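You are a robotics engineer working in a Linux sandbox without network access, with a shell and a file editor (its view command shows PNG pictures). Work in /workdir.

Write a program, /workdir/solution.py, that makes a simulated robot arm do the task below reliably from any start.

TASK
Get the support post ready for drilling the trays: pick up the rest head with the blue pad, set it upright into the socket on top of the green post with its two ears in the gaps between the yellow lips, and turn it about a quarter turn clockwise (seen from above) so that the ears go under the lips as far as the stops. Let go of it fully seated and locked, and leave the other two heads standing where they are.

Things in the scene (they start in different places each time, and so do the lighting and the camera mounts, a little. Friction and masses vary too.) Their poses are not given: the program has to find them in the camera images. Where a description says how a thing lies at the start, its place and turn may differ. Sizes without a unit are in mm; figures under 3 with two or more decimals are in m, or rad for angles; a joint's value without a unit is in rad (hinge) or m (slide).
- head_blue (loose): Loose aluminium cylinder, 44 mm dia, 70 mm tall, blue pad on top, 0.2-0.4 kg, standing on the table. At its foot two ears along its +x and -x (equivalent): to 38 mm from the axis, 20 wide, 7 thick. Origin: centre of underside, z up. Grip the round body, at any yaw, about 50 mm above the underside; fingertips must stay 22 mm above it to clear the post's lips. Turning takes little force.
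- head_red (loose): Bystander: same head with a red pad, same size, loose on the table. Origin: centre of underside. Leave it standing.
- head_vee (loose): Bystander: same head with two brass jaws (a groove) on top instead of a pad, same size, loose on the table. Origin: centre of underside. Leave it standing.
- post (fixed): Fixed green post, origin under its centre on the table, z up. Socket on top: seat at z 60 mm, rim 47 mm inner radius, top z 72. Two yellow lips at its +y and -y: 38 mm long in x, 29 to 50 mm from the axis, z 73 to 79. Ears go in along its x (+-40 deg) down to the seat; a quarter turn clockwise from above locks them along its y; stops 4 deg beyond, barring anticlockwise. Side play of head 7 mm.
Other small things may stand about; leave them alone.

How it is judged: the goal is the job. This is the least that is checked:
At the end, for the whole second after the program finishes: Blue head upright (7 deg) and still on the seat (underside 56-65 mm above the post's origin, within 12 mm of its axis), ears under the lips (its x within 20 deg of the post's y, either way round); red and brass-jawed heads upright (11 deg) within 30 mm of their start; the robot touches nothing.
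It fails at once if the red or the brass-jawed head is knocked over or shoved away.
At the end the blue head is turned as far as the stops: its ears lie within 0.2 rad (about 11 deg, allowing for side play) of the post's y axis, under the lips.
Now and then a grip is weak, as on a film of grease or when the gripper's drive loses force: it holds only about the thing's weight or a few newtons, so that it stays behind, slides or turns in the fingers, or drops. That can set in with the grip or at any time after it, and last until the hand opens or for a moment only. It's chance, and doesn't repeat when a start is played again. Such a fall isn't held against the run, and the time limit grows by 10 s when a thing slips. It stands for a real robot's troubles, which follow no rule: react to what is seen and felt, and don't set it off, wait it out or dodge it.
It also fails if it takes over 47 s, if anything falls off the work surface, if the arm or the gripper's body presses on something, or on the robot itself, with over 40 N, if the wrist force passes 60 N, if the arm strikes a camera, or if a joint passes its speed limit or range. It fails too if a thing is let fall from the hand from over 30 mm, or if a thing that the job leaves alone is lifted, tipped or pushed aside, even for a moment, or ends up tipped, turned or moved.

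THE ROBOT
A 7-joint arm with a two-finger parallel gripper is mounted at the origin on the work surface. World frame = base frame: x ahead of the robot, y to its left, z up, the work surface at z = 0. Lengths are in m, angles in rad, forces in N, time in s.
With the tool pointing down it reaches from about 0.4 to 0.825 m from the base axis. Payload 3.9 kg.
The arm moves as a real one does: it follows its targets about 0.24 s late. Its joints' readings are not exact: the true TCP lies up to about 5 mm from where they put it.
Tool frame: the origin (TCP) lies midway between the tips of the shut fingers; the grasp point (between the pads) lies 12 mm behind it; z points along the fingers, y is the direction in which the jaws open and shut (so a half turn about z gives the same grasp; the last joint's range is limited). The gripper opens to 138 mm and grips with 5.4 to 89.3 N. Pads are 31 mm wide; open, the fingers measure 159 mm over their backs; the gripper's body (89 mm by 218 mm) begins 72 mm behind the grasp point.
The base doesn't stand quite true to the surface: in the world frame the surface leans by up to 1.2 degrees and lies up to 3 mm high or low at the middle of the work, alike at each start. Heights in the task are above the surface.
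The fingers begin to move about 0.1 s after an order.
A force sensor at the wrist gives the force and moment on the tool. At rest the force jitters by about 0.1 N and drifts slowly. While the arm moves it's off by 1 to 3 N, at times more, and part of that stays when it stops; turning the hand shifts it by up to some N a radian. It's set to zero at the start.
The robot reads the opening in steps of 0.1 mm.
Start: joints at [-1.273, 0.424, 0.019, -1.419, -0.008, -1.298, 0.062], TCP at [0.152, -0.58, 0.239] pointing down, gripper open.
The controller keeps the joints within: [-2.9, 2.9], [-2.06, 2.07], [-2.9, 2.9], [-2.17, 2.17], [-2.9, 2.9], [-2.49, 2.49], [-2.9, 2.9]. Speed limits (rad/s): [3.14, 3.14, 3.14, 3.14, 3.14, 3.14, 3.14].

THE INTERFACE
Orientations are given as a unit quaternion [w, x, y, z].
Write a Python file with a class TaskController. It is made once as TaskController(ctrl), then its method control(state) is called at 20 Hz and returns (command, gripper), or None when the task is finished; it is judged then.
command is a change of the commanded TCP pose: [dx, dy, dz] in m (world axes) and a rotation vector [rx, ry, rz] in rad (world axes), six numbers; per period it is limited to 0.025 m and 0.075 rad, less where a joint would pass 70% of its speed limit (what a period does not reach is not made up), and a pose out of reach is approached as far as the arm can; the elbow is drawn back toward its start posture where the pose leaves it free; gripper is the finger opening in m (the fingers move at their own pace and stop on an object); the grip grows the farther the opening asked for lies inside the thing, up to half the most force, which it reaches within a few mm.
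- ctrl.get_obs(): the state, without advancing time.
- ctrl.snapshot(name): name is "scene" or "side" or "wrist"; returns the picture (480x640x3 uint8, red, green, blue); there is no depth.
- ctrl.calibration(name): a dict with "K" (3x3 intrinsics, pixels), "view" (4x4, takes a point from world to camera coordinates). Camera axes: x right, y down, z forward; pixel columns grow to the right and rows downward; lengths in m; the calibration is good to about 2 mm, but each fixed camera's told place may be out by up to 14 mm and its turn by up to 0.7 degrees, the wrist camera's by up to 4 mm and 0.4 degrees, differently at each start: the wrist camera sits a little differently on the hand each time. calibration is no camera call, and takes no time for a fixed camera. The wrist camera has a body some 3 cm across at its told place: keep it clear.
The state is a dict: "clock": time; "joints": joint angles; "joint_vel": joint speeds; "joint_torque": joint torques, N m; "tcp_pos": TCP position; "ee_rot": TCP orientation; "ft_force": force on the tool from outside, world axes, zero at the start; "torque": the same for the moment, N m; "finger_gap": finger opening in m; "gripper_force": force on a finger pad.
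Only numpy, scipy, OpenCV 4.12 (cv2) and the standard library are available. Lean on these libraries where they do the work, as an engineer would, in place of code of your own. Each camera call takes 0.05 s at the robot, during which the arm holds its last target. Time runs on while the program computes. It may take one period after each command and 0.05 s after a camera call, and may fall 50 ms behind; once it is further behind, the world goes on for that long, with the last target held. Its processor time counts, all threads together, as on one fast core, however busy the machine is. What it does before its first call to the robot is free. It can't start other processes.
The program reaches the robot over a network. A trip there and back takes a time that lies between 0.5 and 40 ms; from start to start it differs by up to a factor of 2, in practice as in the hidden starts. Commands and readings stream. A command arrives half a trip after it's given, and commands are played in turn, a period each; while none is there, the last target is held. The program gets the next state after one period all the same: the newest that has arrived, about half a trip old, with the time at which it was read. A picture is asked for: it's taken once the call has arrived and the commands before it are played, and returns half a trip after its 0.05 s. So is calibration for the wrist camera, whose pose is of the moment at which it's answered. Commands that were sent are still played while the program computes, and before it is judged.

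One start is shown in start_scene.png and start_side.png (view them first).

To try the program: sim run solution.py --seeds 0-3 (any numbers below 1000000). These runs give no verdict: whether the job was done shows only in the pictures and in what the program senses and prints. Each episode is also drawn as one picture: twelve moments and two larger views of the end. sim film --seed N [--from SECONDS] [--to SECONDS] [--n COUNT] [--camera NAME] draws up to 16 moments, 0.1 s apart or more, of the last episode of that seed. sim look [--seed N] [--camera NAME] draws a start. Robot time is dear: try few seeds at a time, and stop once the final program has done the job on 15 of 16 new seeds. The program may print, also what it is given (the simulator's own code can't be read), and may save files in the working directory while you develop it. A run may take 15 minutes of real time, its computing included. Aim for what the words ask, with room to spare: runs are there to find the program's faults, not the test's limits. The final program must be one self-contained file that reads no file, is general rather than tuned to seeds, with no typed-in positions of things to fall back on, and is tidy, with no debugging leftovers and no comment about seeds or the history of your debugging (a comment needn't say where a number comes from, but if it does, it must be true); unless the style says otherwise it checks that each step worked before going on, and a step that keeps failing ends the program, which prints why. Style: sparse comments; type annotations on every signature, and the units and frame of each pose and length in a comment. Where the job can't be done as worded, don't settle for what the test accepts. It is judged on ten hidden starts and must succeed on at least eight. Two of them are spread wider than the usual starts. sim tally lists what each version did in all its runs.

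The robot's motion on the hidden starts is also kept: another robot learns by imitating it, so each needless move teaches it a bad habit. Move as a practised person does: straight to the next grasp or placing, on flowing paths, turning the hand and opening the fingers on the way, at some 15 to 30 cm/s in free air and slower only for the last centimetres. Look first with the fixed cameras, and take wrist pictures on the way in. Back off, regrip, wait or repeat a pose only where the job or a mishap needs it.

View /workdir/start_scene.png

View /workdir/start_side.png

```bash
cd /workdir; ls -la; sim --help; sim run --help; sim look --help; sim film --help; python3 -V; nproc
```

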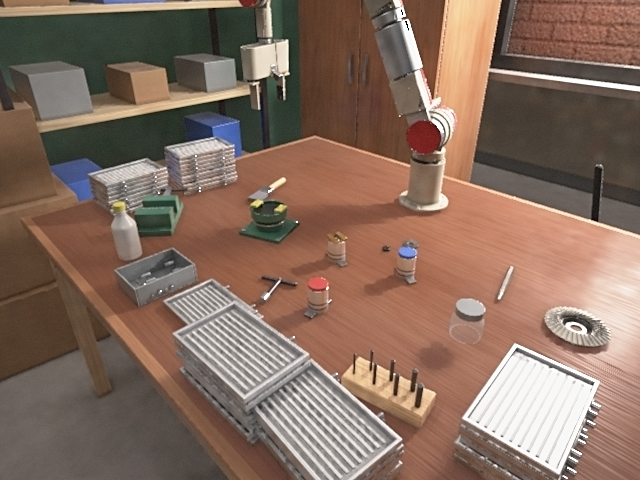

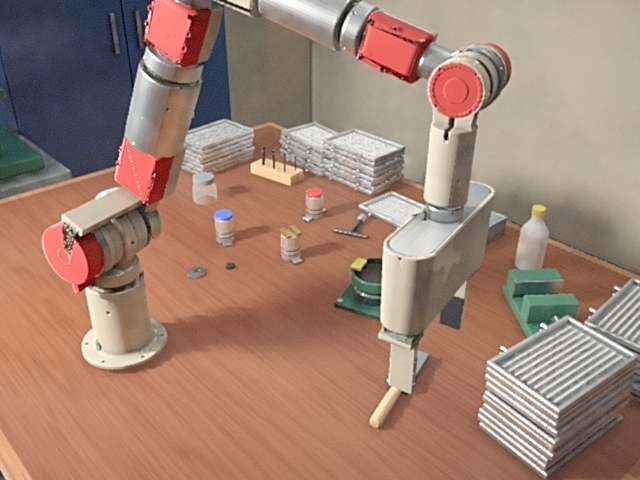

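```text
total 968
drwxr-xr-x  3 agent agent   4096 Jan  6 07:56 .
drwxr-xr-x 23 root  root    4096 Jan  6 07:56 ..
drwxr-xr-x  2 agent agent   4096 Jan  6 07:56 pics
-rw-r--r--  1 agent agent 484049 Jan  1  1970 start_scene.png
-rw-r--r--  1 agent agent 488154 Jan  1  1970 start_side.png
usage: sim [-h] {run,look,film,tally} ...

positional arguments:
  {run,look,film,tally}

options:
  -h, --help            show this help message and exit
usage: sim run [-h] [--seeds SEEDS] [--film] program

positional arguments:
  program

options:
  -h, --help     show this help message and exit
  --seeds SEEDS
  --film
usage: sim look [-h] [--seed SEED] [--camera CAMERA]

options:
  -h, --help       show this help message and exit
  --seed SEED
  --camera CAMERA
usage: sim film [-h] [--seed SEED] [--from START] [--to STOP] [--n N]
                [--camera CAMERA]

options:
  -h, --help       show this help message and exit
  --seed SEED
  --from START
  --to STOP
  --n N
  --camera CAMERA
Python 3.13.15
4
```

```bash
cd /workdir; for s in 0 1 2 3; do sim look --seed $s; done; sim look --seed 0 --camera wrist; ls pics; python3 -c "import matplotlib, PIL"
```

```text
picture: /workdir/pics/look_1.png
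picture: /workdir/pics/look_2.png
picture: /workdir/pics/look_3.png
picture: /workdir/pics/look_4.png
picture: /workdir/pics/look_5.png
look_1.png
look_2.png
look_3.png
look_4.png
look_5.png
Traceback (most recent call last):
  File "<string>", line 1, in <module>
    import matplotlib, PIL
ModuleNotFoundError: No module named 'matplotlib'
```

View /workdir/pics/look_1.png

View /workdir/pics/look_2.png

View /workdir/pics/look_3.png

View /workdir/pics/look_5.png

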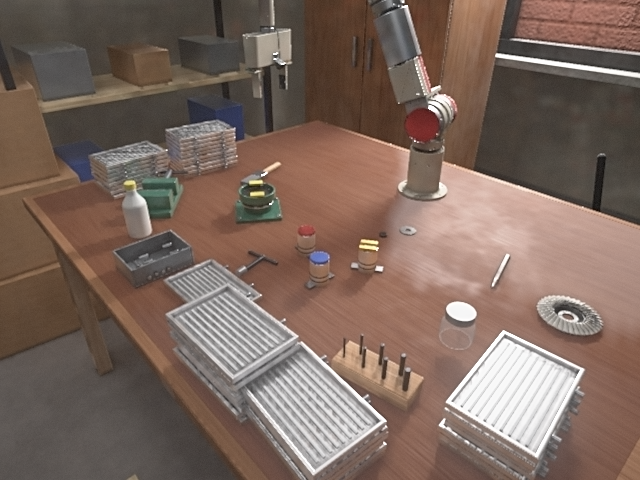

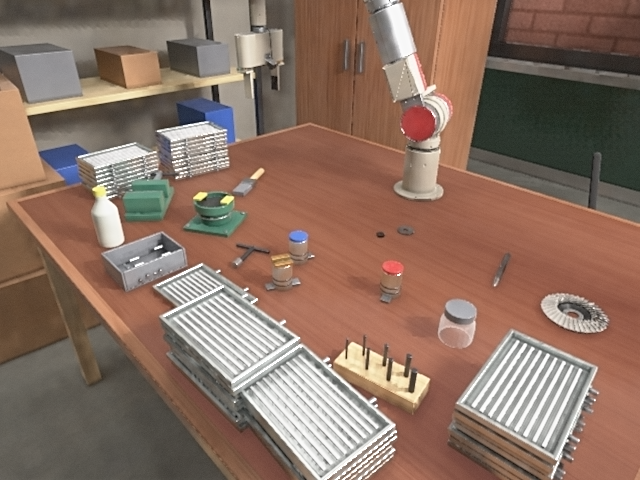

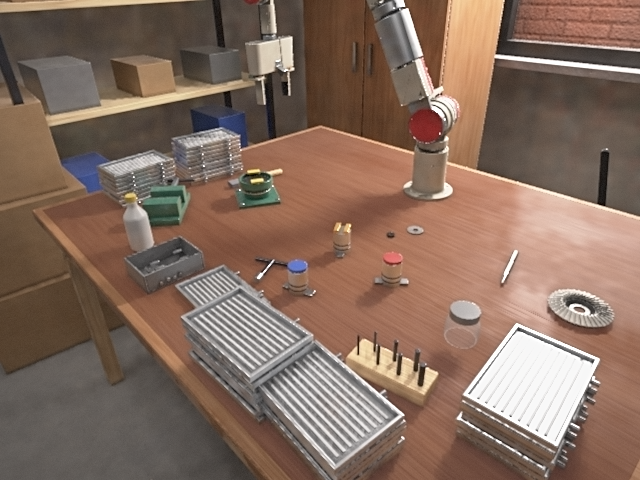

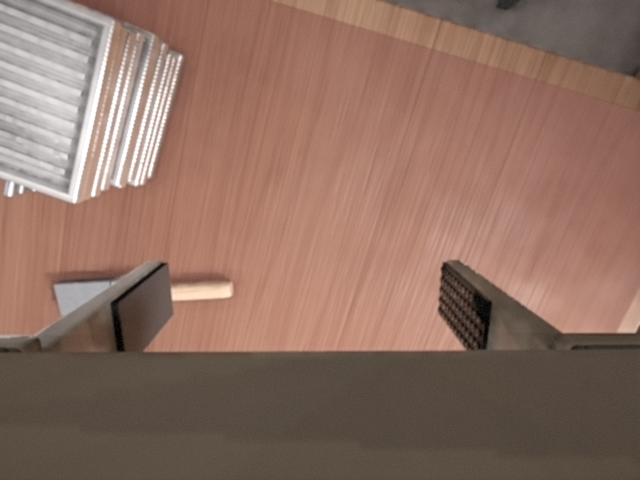

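```bash
cd /workdir; mkdir -p dev data; cat > dev/grab.py <<'E'
import numpy as np, pickle, time, os
class TaskController:
    def __init__(s, ctrl):
        s.c=ctrl
    def control(s, st):
        d={'st':st}
        for n in ('scene','side','wrist'):
            d[n]=(s.c.snapshot(n), s.c.calibration(n)); print(n, s.c.get_obs()['clock'])
        np.set_printoptions(precision=4,suppress=True)
        print(st); 
        for n in ('scene','side','wrist'): print(d[n][1])
        k=len(os.listdir('/workdir/data'))
        pickle.dump(d,open(f'/workdir/data/start_{k}_{os.getpid()}.pkl','wb'))
        return None
E
sim run dev/grab.py --seeds 0-1; ls data pics
```

```text
seed 0: ran (1.6 s)
  peaks (forces smoothed over 0.04 s; joint_speed as a share of its limit): {'wrist_N': 0.19, 'joint_speed': 0.0}
  printed:
    scene 0.0667
    side 0.1583
    wrist 0.2833
    {'clock': 0.0, 'joints': array([-1.2766,  0.4244,  0.0261, -1.428 , -0.0035, -1.2939,  0.0581]), 'joint_vel': array([-0.0032, -0.0033, -0.0027, -0.003 ,  0.0021,  0.0027, -0.0003]), 'joint_torque': array([  0.0911, -42.4505,  -1.0078,  12.0746,  -0.8363,  -0.2235,
             0.0048]), 'tcp_pos': array([ 0.1543, -0.5775,  0.2348]), 'ee_rot': array([-0.0043,  0.7931, -0.6091,  0.0002]), 'ft_force': array([0., 0., 0.]), 'torque': array([-0.0035, -0.0023, -0.0053]), 'gripper_force': 0.0, 'finger_gap': 0.137592}
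    {'K': array([[456.152 ,   0.    , 313.8612],
           [  0.    , 456.152 , 240.1227],
           [  0.    ,   0.    ,   1.    ]]), 'view': array([[-0.7394,  0.6733,  0.002 ,  0.3375],
           [ 0.3448,  0.3811, -0.8578, -0.149 ],
           [-0.5783, -0.6336, -0.5139,  1.4715],
           [ 0.    ,  0.    ,  0.    ,  1.    ]])}
    {'K': array([[648.914 ,   0.    , 319.4266],
           [  0.    , 648.914 , 242.3239],
           [  0.    ,   0.    ,   1.    ]]), 'view': array([[ 0.7493, -0.662 ,  0.0142, -0.365 ],
           [-0.3199, -0.3806, -0.8676,  0.1872],
           [ 0.5798,  0.6456, -0.497 ,  1.21  ],
           [ 0.    ,  0.    ,  0.    ,  1.    ]])}
    {'K': array([[366.1295,   0.    , 314.7628],
           [  0.    , 366.1295, 233.2328],
           [  0.    ,   0.    ,   1.    ]]), 'view': array([[-0.966 , -0.2586, -0.0067, -0.0062],
           [-0.2527,  0.9378,  0.2379,  0.5495],
           [-0.0552,  0.2315, -0.9713,  0.5603],
           [ 0.    ,  0.    ,  0.    ,  1.    ]])}
seed 1: ran (1.53 s)
  peaks (forces smoothed over 0.04 s; joint_speed as a share of its limit): {'wrist_N': 0.19, 'joint_speed': 0.0}
  printed:
    scene 0.0583
    side 0.1333
    wrist 0.225
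    {'clock': 0.0, 'joints': array([-1.2766,  0.4244,  0.0261, -1.428 , -0.0035, -1.2938,  0.058 ]), 'joint_vel': array([-0.0027, -0.0022,  0.0029, -0.0004,  0.0025,  0.0005,  0.0005]), 'joint_torque': array([  0.0918, -42.4453,  -1.0053,  12.0808,  -0.8317,  -0.2215,
             0.0047]), 'tcp_pos': array([ 0.1543, -0.5775,  0.2347]), 'ee_rot': array([-0.0043,  0.7931, -0.6091,  0.0002]), 'ft_force': array([0., 0., 0.]), 'torque': array([ 0.0052, -0.0119,  0.0035]), 'gripper_force': 0.0, 'finger_gap': 0.137592}
    {'K': array([[456.152 ,   0.    , 313.8612],
           [  0.    , 456.152 , 240.1227],
           [  0.    ,   0.    ,   1.    ]]), 'view': array([[-0.7272,  0.6864, -0.0043,  0.3354],
           [ 0.3485,  0.3637, -0.8639, -0.1707],
           [-0.5914, -0.6297, -0.5037,  1.4455],
           [ 0.    ,  0.    ,  0.    ,  1.    ]])}
    {'K': array([[648.914 ,   0.    , 319.4266],
           [  0.    , 648.914 , 242.3239],
           [  0.    ,   0.    ,   1.    ]]), 'view': array([[ 0.7348, -0.6782, -0.012 , -0.3559],
           [-0.3515, -0.3655, -0.8619,  0.2035],
           [ 0.5801,  0.6375, -0.507 ,  1.2092],
           [ 0.    ,  0.    ,  0.    ,  1.    ]])}
    {'K': array([[366.1295,   0.    , 314.7628],
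           [  0.    , 366.1295, 233.2328],
           [  0.    ,   0.    ,   1.    ]]), 'view': array([[-0.966 , -0.2586, -0.0067, -0.0062],
           [-0.2527,  0.9378,  0.238 ,  0.5495],
           [-0.0552,  0.2316, -0.9713,  0.5603],
           [ 0.    ,  0.    ,  0.    ,  1.    ]])}
2 run
data:
start_0_1123.pkl
start_1_1122.pkl

pics:
look_1.png
look_2.png
look_3.png
look_4.png
look_5.png
```

```bash
cd /workdir; cat > dev/a.py <<'E'
import pickle,glob,numpy as np,cv2
from scipy.spatial.transform import Rotation as R
np.set_printoptions(precision=4,suppress=True)
for i,f in enumerate(sorted(glob.glob('data/start*'))):
    d=pickle.load(open(f,'rb')); st=d['st']
    T=np.eye(4); T[:3,:3]=R.from_quat(st['ee_rot'],scalar_first=True).as_matrix(); T[:3,3]=st['tcp_pos']
    print(T); print(np.linalg.inv(T)@np.linalg.inv(d['wrist'][1]['view']))
    for n in ('scene','side'): print(np.linalg.inv(d[n][1]['view'])[:3,3])
    ims=[]
    for n in ('scene','side'):
        im=d[n][0][...,::-1].copy(); K,V=d[n][1]['K'],d[n][1]['view']
        im=cv2.resize(im,None,fx=2,fy=2,interpolation=cv2.INTER_CUBIC)
        for x in np.arange(0.2,0.95,0.1):
            for y in np.arange(-0.7,0.55,0.1):
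                p=K@(V@[x,y,0,1])[:3]; p=(p[:2]/p[2]*2).astype(int)
                cv2.circle(im,tuple(map(int,p)),2,(0,255,255),-1); cv2.putText(im,f'{x*10:.0f},{y*10:.0f}',tuple(map(int,p)),0,0.35,(0,0,0))
        cv2.imwrite(f'pics/g{i}{n}.png',im)
E
python3 dev/a.py
```

View /workdir/pics/g0scene.png

View /workdir/pics/g0side.png

```text
[[ 0.2581 -0.9661  0.0056  0.1543]
 [-0.9661 -0.258   0.0066 -0.5775]
 [-0.0049 -0.0071 -1.      0.2347]
 [ 0.      0.      0.      1.    ]]
[[ 0.0006 -0.9724 -0.2332  0.0684]
 [ 1.      0.0004  0.0005  0.0074]
 [-0.0004 -0.2332  0.9724 -0.1791]
 [ 0.      0.      0.      1.    ]]
[1.1583 0.7421 0.5821]
[-0.3685 -0.9379  0.7842]
[[ 0.258  -0.9661  0.0056  0.1543]
 [-0.9661 -0.258   0.0066 -0.5775]
 [-0.0049 -0.0071 -1.      0.2348]
 [ 0.      0.      0.      1.    ]]
[[ 0.0006 -0.9724 -0.2332  0.0684]
 [ 1.      0.0005  0.0005  0.0074]
 [-0.0004 -0.2332  0.9724 -0.1791]
 [ 0.      0.      0.      1.    ]]
[1.1519 0.7619 0.6278]
[-0.3682 -0.9516  0.769 ]
```

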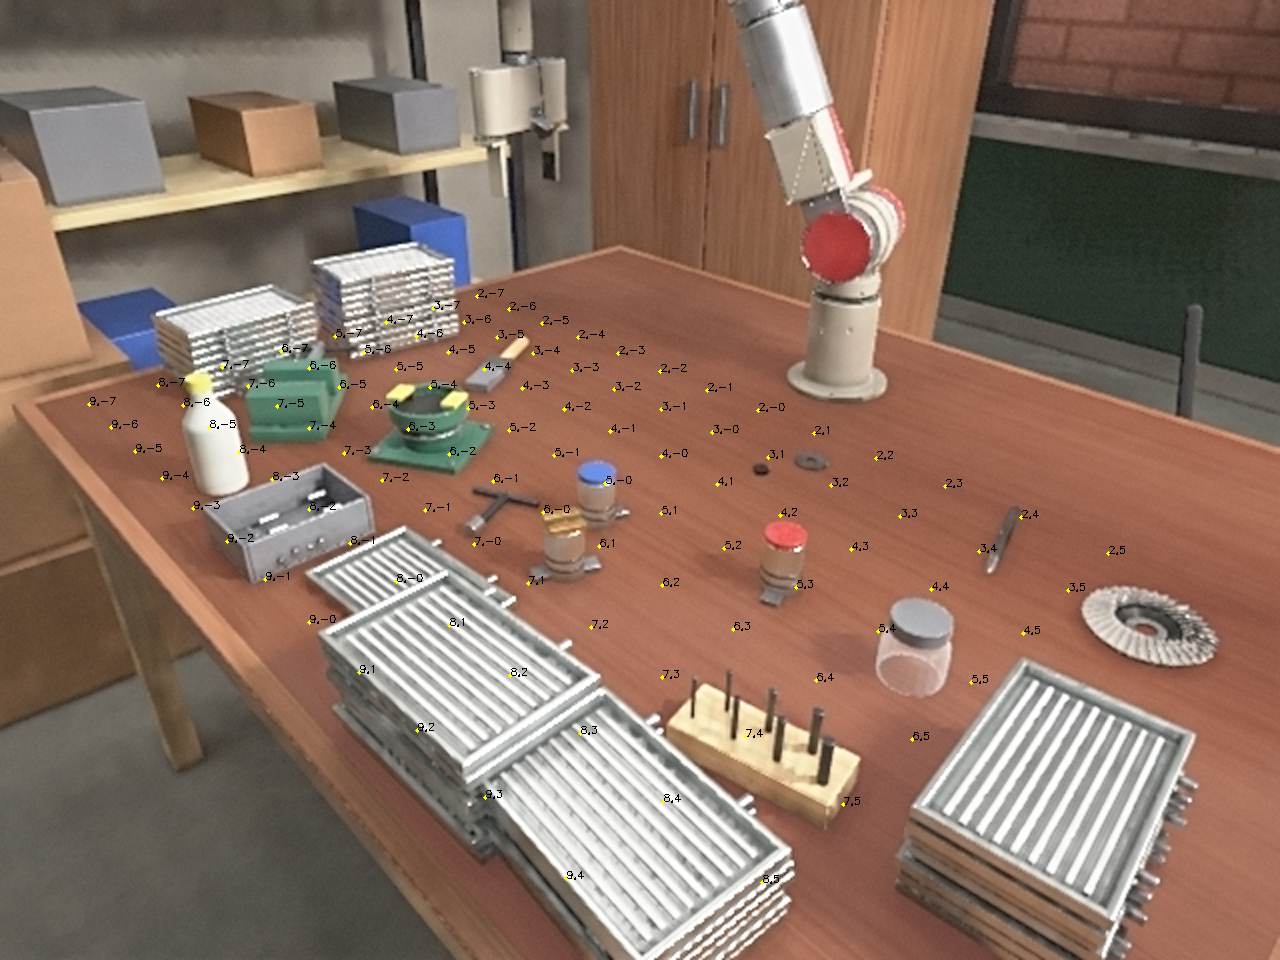

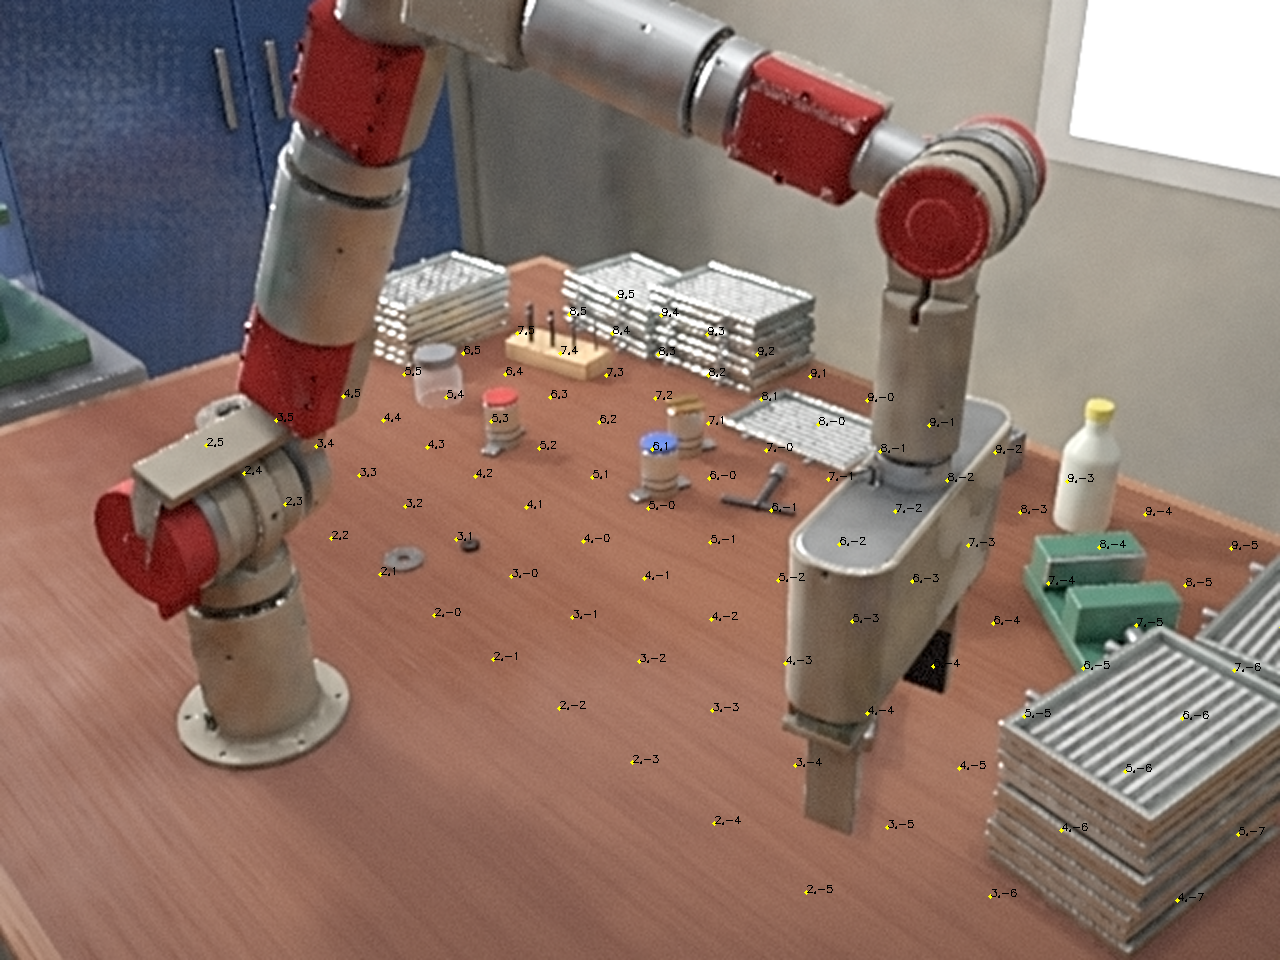

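```bash
cd /workdir; for s in 4 5 6 7 8 9 10 11; do sim look --seed $s; done >/dev/null; cat > dev/b.py <<'E'
import cv2,numpy as np
t=[]
for i in [1,2,3,4,6,7,8,9,10,11,12,13]:
    im=cv2.imread(f'pics/look_{i}.png')[150:330,130:450]
    t.append(cv2.resize(im,None,fx=1.6,fy=1.6,interpolation=cv2.INTER_CUBIC))
cv2.imwrite('pics/m.png',np.vstack([np.hstack(t[i:i+3]) for i in range(0,12,3)]))
E
python3 dev/b.py
```

View /workdir/pics/m.png

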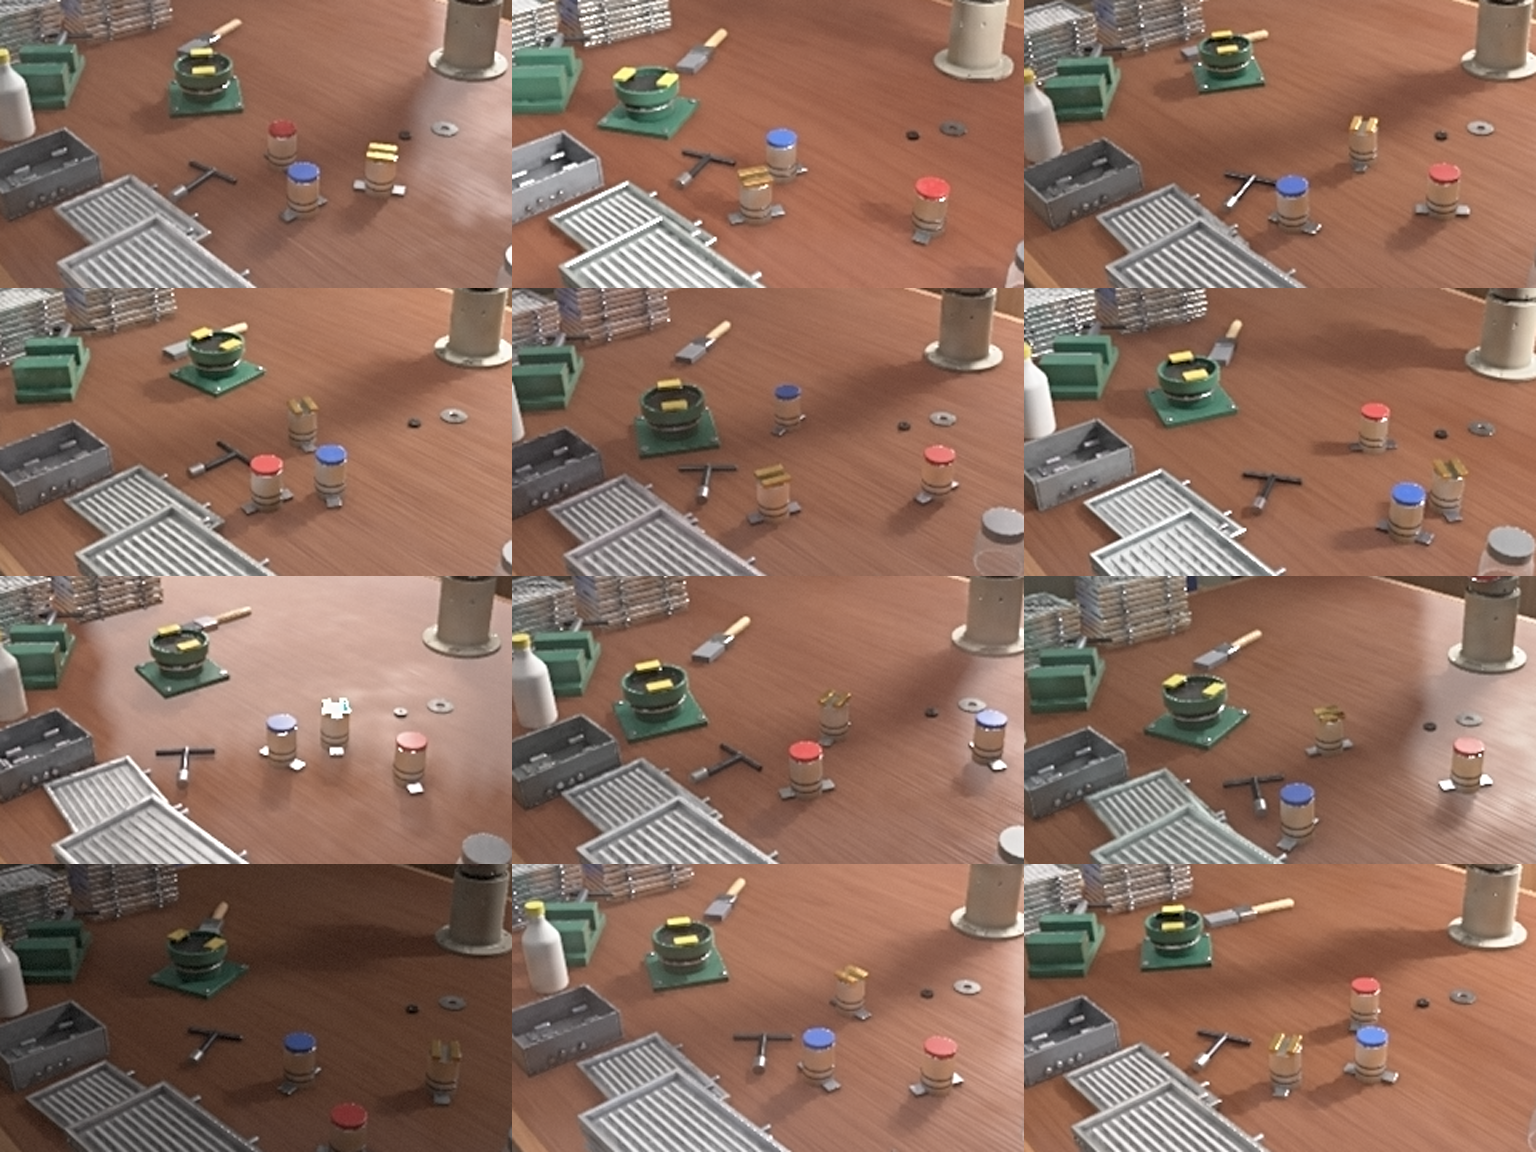

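```bash
cd /workdir; cat > dev/explore.py <<'E'
import numpy as np, pickle, os, cv2
from scipy.spatial.transform import Rotation as R
def down(y): return R.from_euler('z',y)*R.from_euler('x',np.pi)
def back(cal,uv,z):
    T=np.linalg.inv(cal['view']); d=T[:3,:3]@np.linalg.solve(cal['K'],[uv[0],uv[1],1]); return T[:3,3]+d*(z-T[2,3])/d[2]
def blobs(im,cal,lo,hi,z):
    m=cv2.inRange(cv2.cvtColor(im,cv2.COLOR_RGB2HSV),lo,hi)
    n,l,s,c=cv2.connectedComponentsWithStats(m)
    o=[(s[i,4],back(cal,c[i],z)) for i in range(1,n) if s[i,4]>8]
    return sorted([(a,p) for a,p in o if .35<p[0]<.72 and -.45<p[1]<.4],key=lambda t:-t[0])
class TaskController:
    def __init__(s, ctrl):
        s.c=ctrl; s.log=[]; s.pics=[]; s.g=s.run(); s.grip=.138
    def control(s, st):
        s.st=st
        try: r=next(s.g)
        except StopIteration:
            pickle.dump(dict(log=s.log,pics=s.pics),open(f'/workdir/data/ex_{os.getpid()}.pkl','wb')); print(os.getpid()); return None
        s.log.append((st,s.p.copy(),s.r.as_quat(),s.grip)); return r
    def snap(s,n,tag):
        t0=s.c.get_obs(); im=s.c.snapshot(n); t1=s.c.get_obs(); cal=s.c.calibration(n); t2=s.c.get_obs()
        s.pics.append(dict(n=n,tag=tag,im=im,cal=cal,t0=t0,t1=t1,t2=t2)); return im,cal
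    def step(s,p,yaw):
        r=down(yaw); c=np.r_[p-s.p,(r*s.r.inv()).as_rotvec()]; s.p=np.array(p); s.r=r; s.yaw=yaw; return c,s.grip
    def move(s,p,yaw,T,polar=False,every=0,tag=''):
        p0=s.p.copy(); y0=s.yaw; n=int(T*20); p=np.array(p)
        for i in range(1,n+1):
            u=i/n; u=u*u*(3-2*u); q=p0+(p-p0)*u
            if polar:
                a=np.arctan2(p0[1],p0[0])*(1-u)+np.arctan2(p[1],p[0])*u; r=np.hypot(*p0[:2])*(1-u)+np.hypot(*p[:2])*u; q[:2]=r*np.cos(a),r*np.sin(a)
            yield s.step(q,y0+(yaw-y0)*u)
            if every and i%every==0: s.snap('wrist',tag)
    def wait(s,n):
        for i in range(n): yield s.step(s.p,s.yaw)
    def run(s):
        s.p=s.st['tcp_pos'].copy(); s.r=R.from_quat(s.st['ee_rot'],scalar_first=True); m=s.r.as_matrix(); s.yaw=np.arctan2(m[1,0],m[0,0])
        im,cal=s.snap('scene','start'); s.snap('side','start')
        h=blobs(im,cal,(100,70,40),(130,255,255),.068)[0][1]
        L=[p for a,p in blobs(im,cal,(19,110,60),(35,255,255),.077) if p[1]<-.12][:2]
        post=(L[0]+L[1])/2; d=L[0]-L[1]; py=(np.arctan2(d[1],d[0])+np.pi)%np.pi-np.pi/2; print(h,post,py,np.linalg.norm(d))
        s.grip=.09
        yield from s.move([h[0],h[1],.17],0.2,4,True,10,'out')
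        yield from s.wait(14); im,cal=s.snap('wrist','above')
        h=blobs(im,cal,(100,70,40),(130,255,255),.07)[0][1]; print(h)
        yield from s.move([h[0],h[1],.10],0.2,1,False,10,'down')
        yield from s.wait(10);s.snap('wrist','low')
        yield from s.move([h[0],h[1],.038],0.2,1)
        yield from s.wait(10);s.snap('wrist','pre')
        s.grip=.03
        yield from s.wait(25);s.snap('wrist','grip')
        yield from s.move([h[0],h[1],.16],0.2,1)
        yield from s.wait(10);s.snap('wrist','lift');s.snap('scene','lift');s.snap('side','lift')
        yield from s.move([post[0],post[1],.16],py,2.5,False,10,'carry')
        yield from s.wait(14);s.snap('wrist','hover');s.snap('scene','hover');s.snap('side','hover')
        yield from s.move([post[0],post[1],.13],py,.6)
        yield from s.wait(10);s.snap('wrist','hover2')
E
rm data/*; sim run dev/explore.py --seeds 0,6 ; sim run dev/explore.py --seeds 11; ls data pics
```

```text
seed 0: ran (19.37 s, 0.06 s of it while the program computed)
  peaks (forces smoothed over 0.04 s; joint_speed as a share of its limit): {'wrist_N': 4.94, 'joint_speed': 0.16}
  printed:
    [0.56560665 0.13666387 0.068     ] [ 0.46659462 -0.23394068  0.077     ] -0.5268334686302145 0.08223864171842603
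    [0.57724589 0.14136686 0.07      ]
    1802
seed 6: stopped at 0.16 s: the program stopped with an error, or used up its computing time (0.16 s)
  peaks (forces smoothed over 0.04 s; joint_speed as a share of its limit): {'wrist_N': 0.19, 'joint_speed': 0.0}
  printed:
    Traceback (most recent call last):
      File "/workdir/dev/explore.py", line 16, in control
        try: r=next(s.g)
               ~~~~^^^^^
      File "/workdir/dev/explore.py", line 38, in run
        h=blobs(im,cal,(100,70,40),(130,255,255),.068)[0][1]
          ~~~~~~~~~~~~~~~~~~~~~~~~~~~~~~~~~~~~~~~~~~~~^^^
    IndexError: list index out of range
seed 0 drawn, picture: /workdir/pics/film_4_0.png
2 run
seed 11: ran (18.87 s, 0.07 s of it while the program computed)
  peaks (forces smoothed over 0.04 s; joint_speed as a share of its limit): {'wrist_N': 5.91, 'joint_speed': 0.18}
  printed:
    [0.52131247 0.17943074 0.068     ] [ 0.51500448 -0.34779741  0.077     ] -0.5426434551757353 0.0837648054427084
    [0.52051524 0.18411341 0.07      ]
    3572
seed 11 drawn, picture: /workdir/pics/film_5_11.png
1 run
data:
ex_1802.pkl
ex_3572.pkl

pics:
film_4_0.png
film_5_11.png
g0scene.png
g0side.png
g1scene.png
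g1side.png
look_1.png
look_10.png
look_11.png
look_12.png
look_13.png
look_2.png
look_3.png
look_4.png
look_5.png
look_6.png
look_7.png
look_8.png
look_9.png
m.png
```

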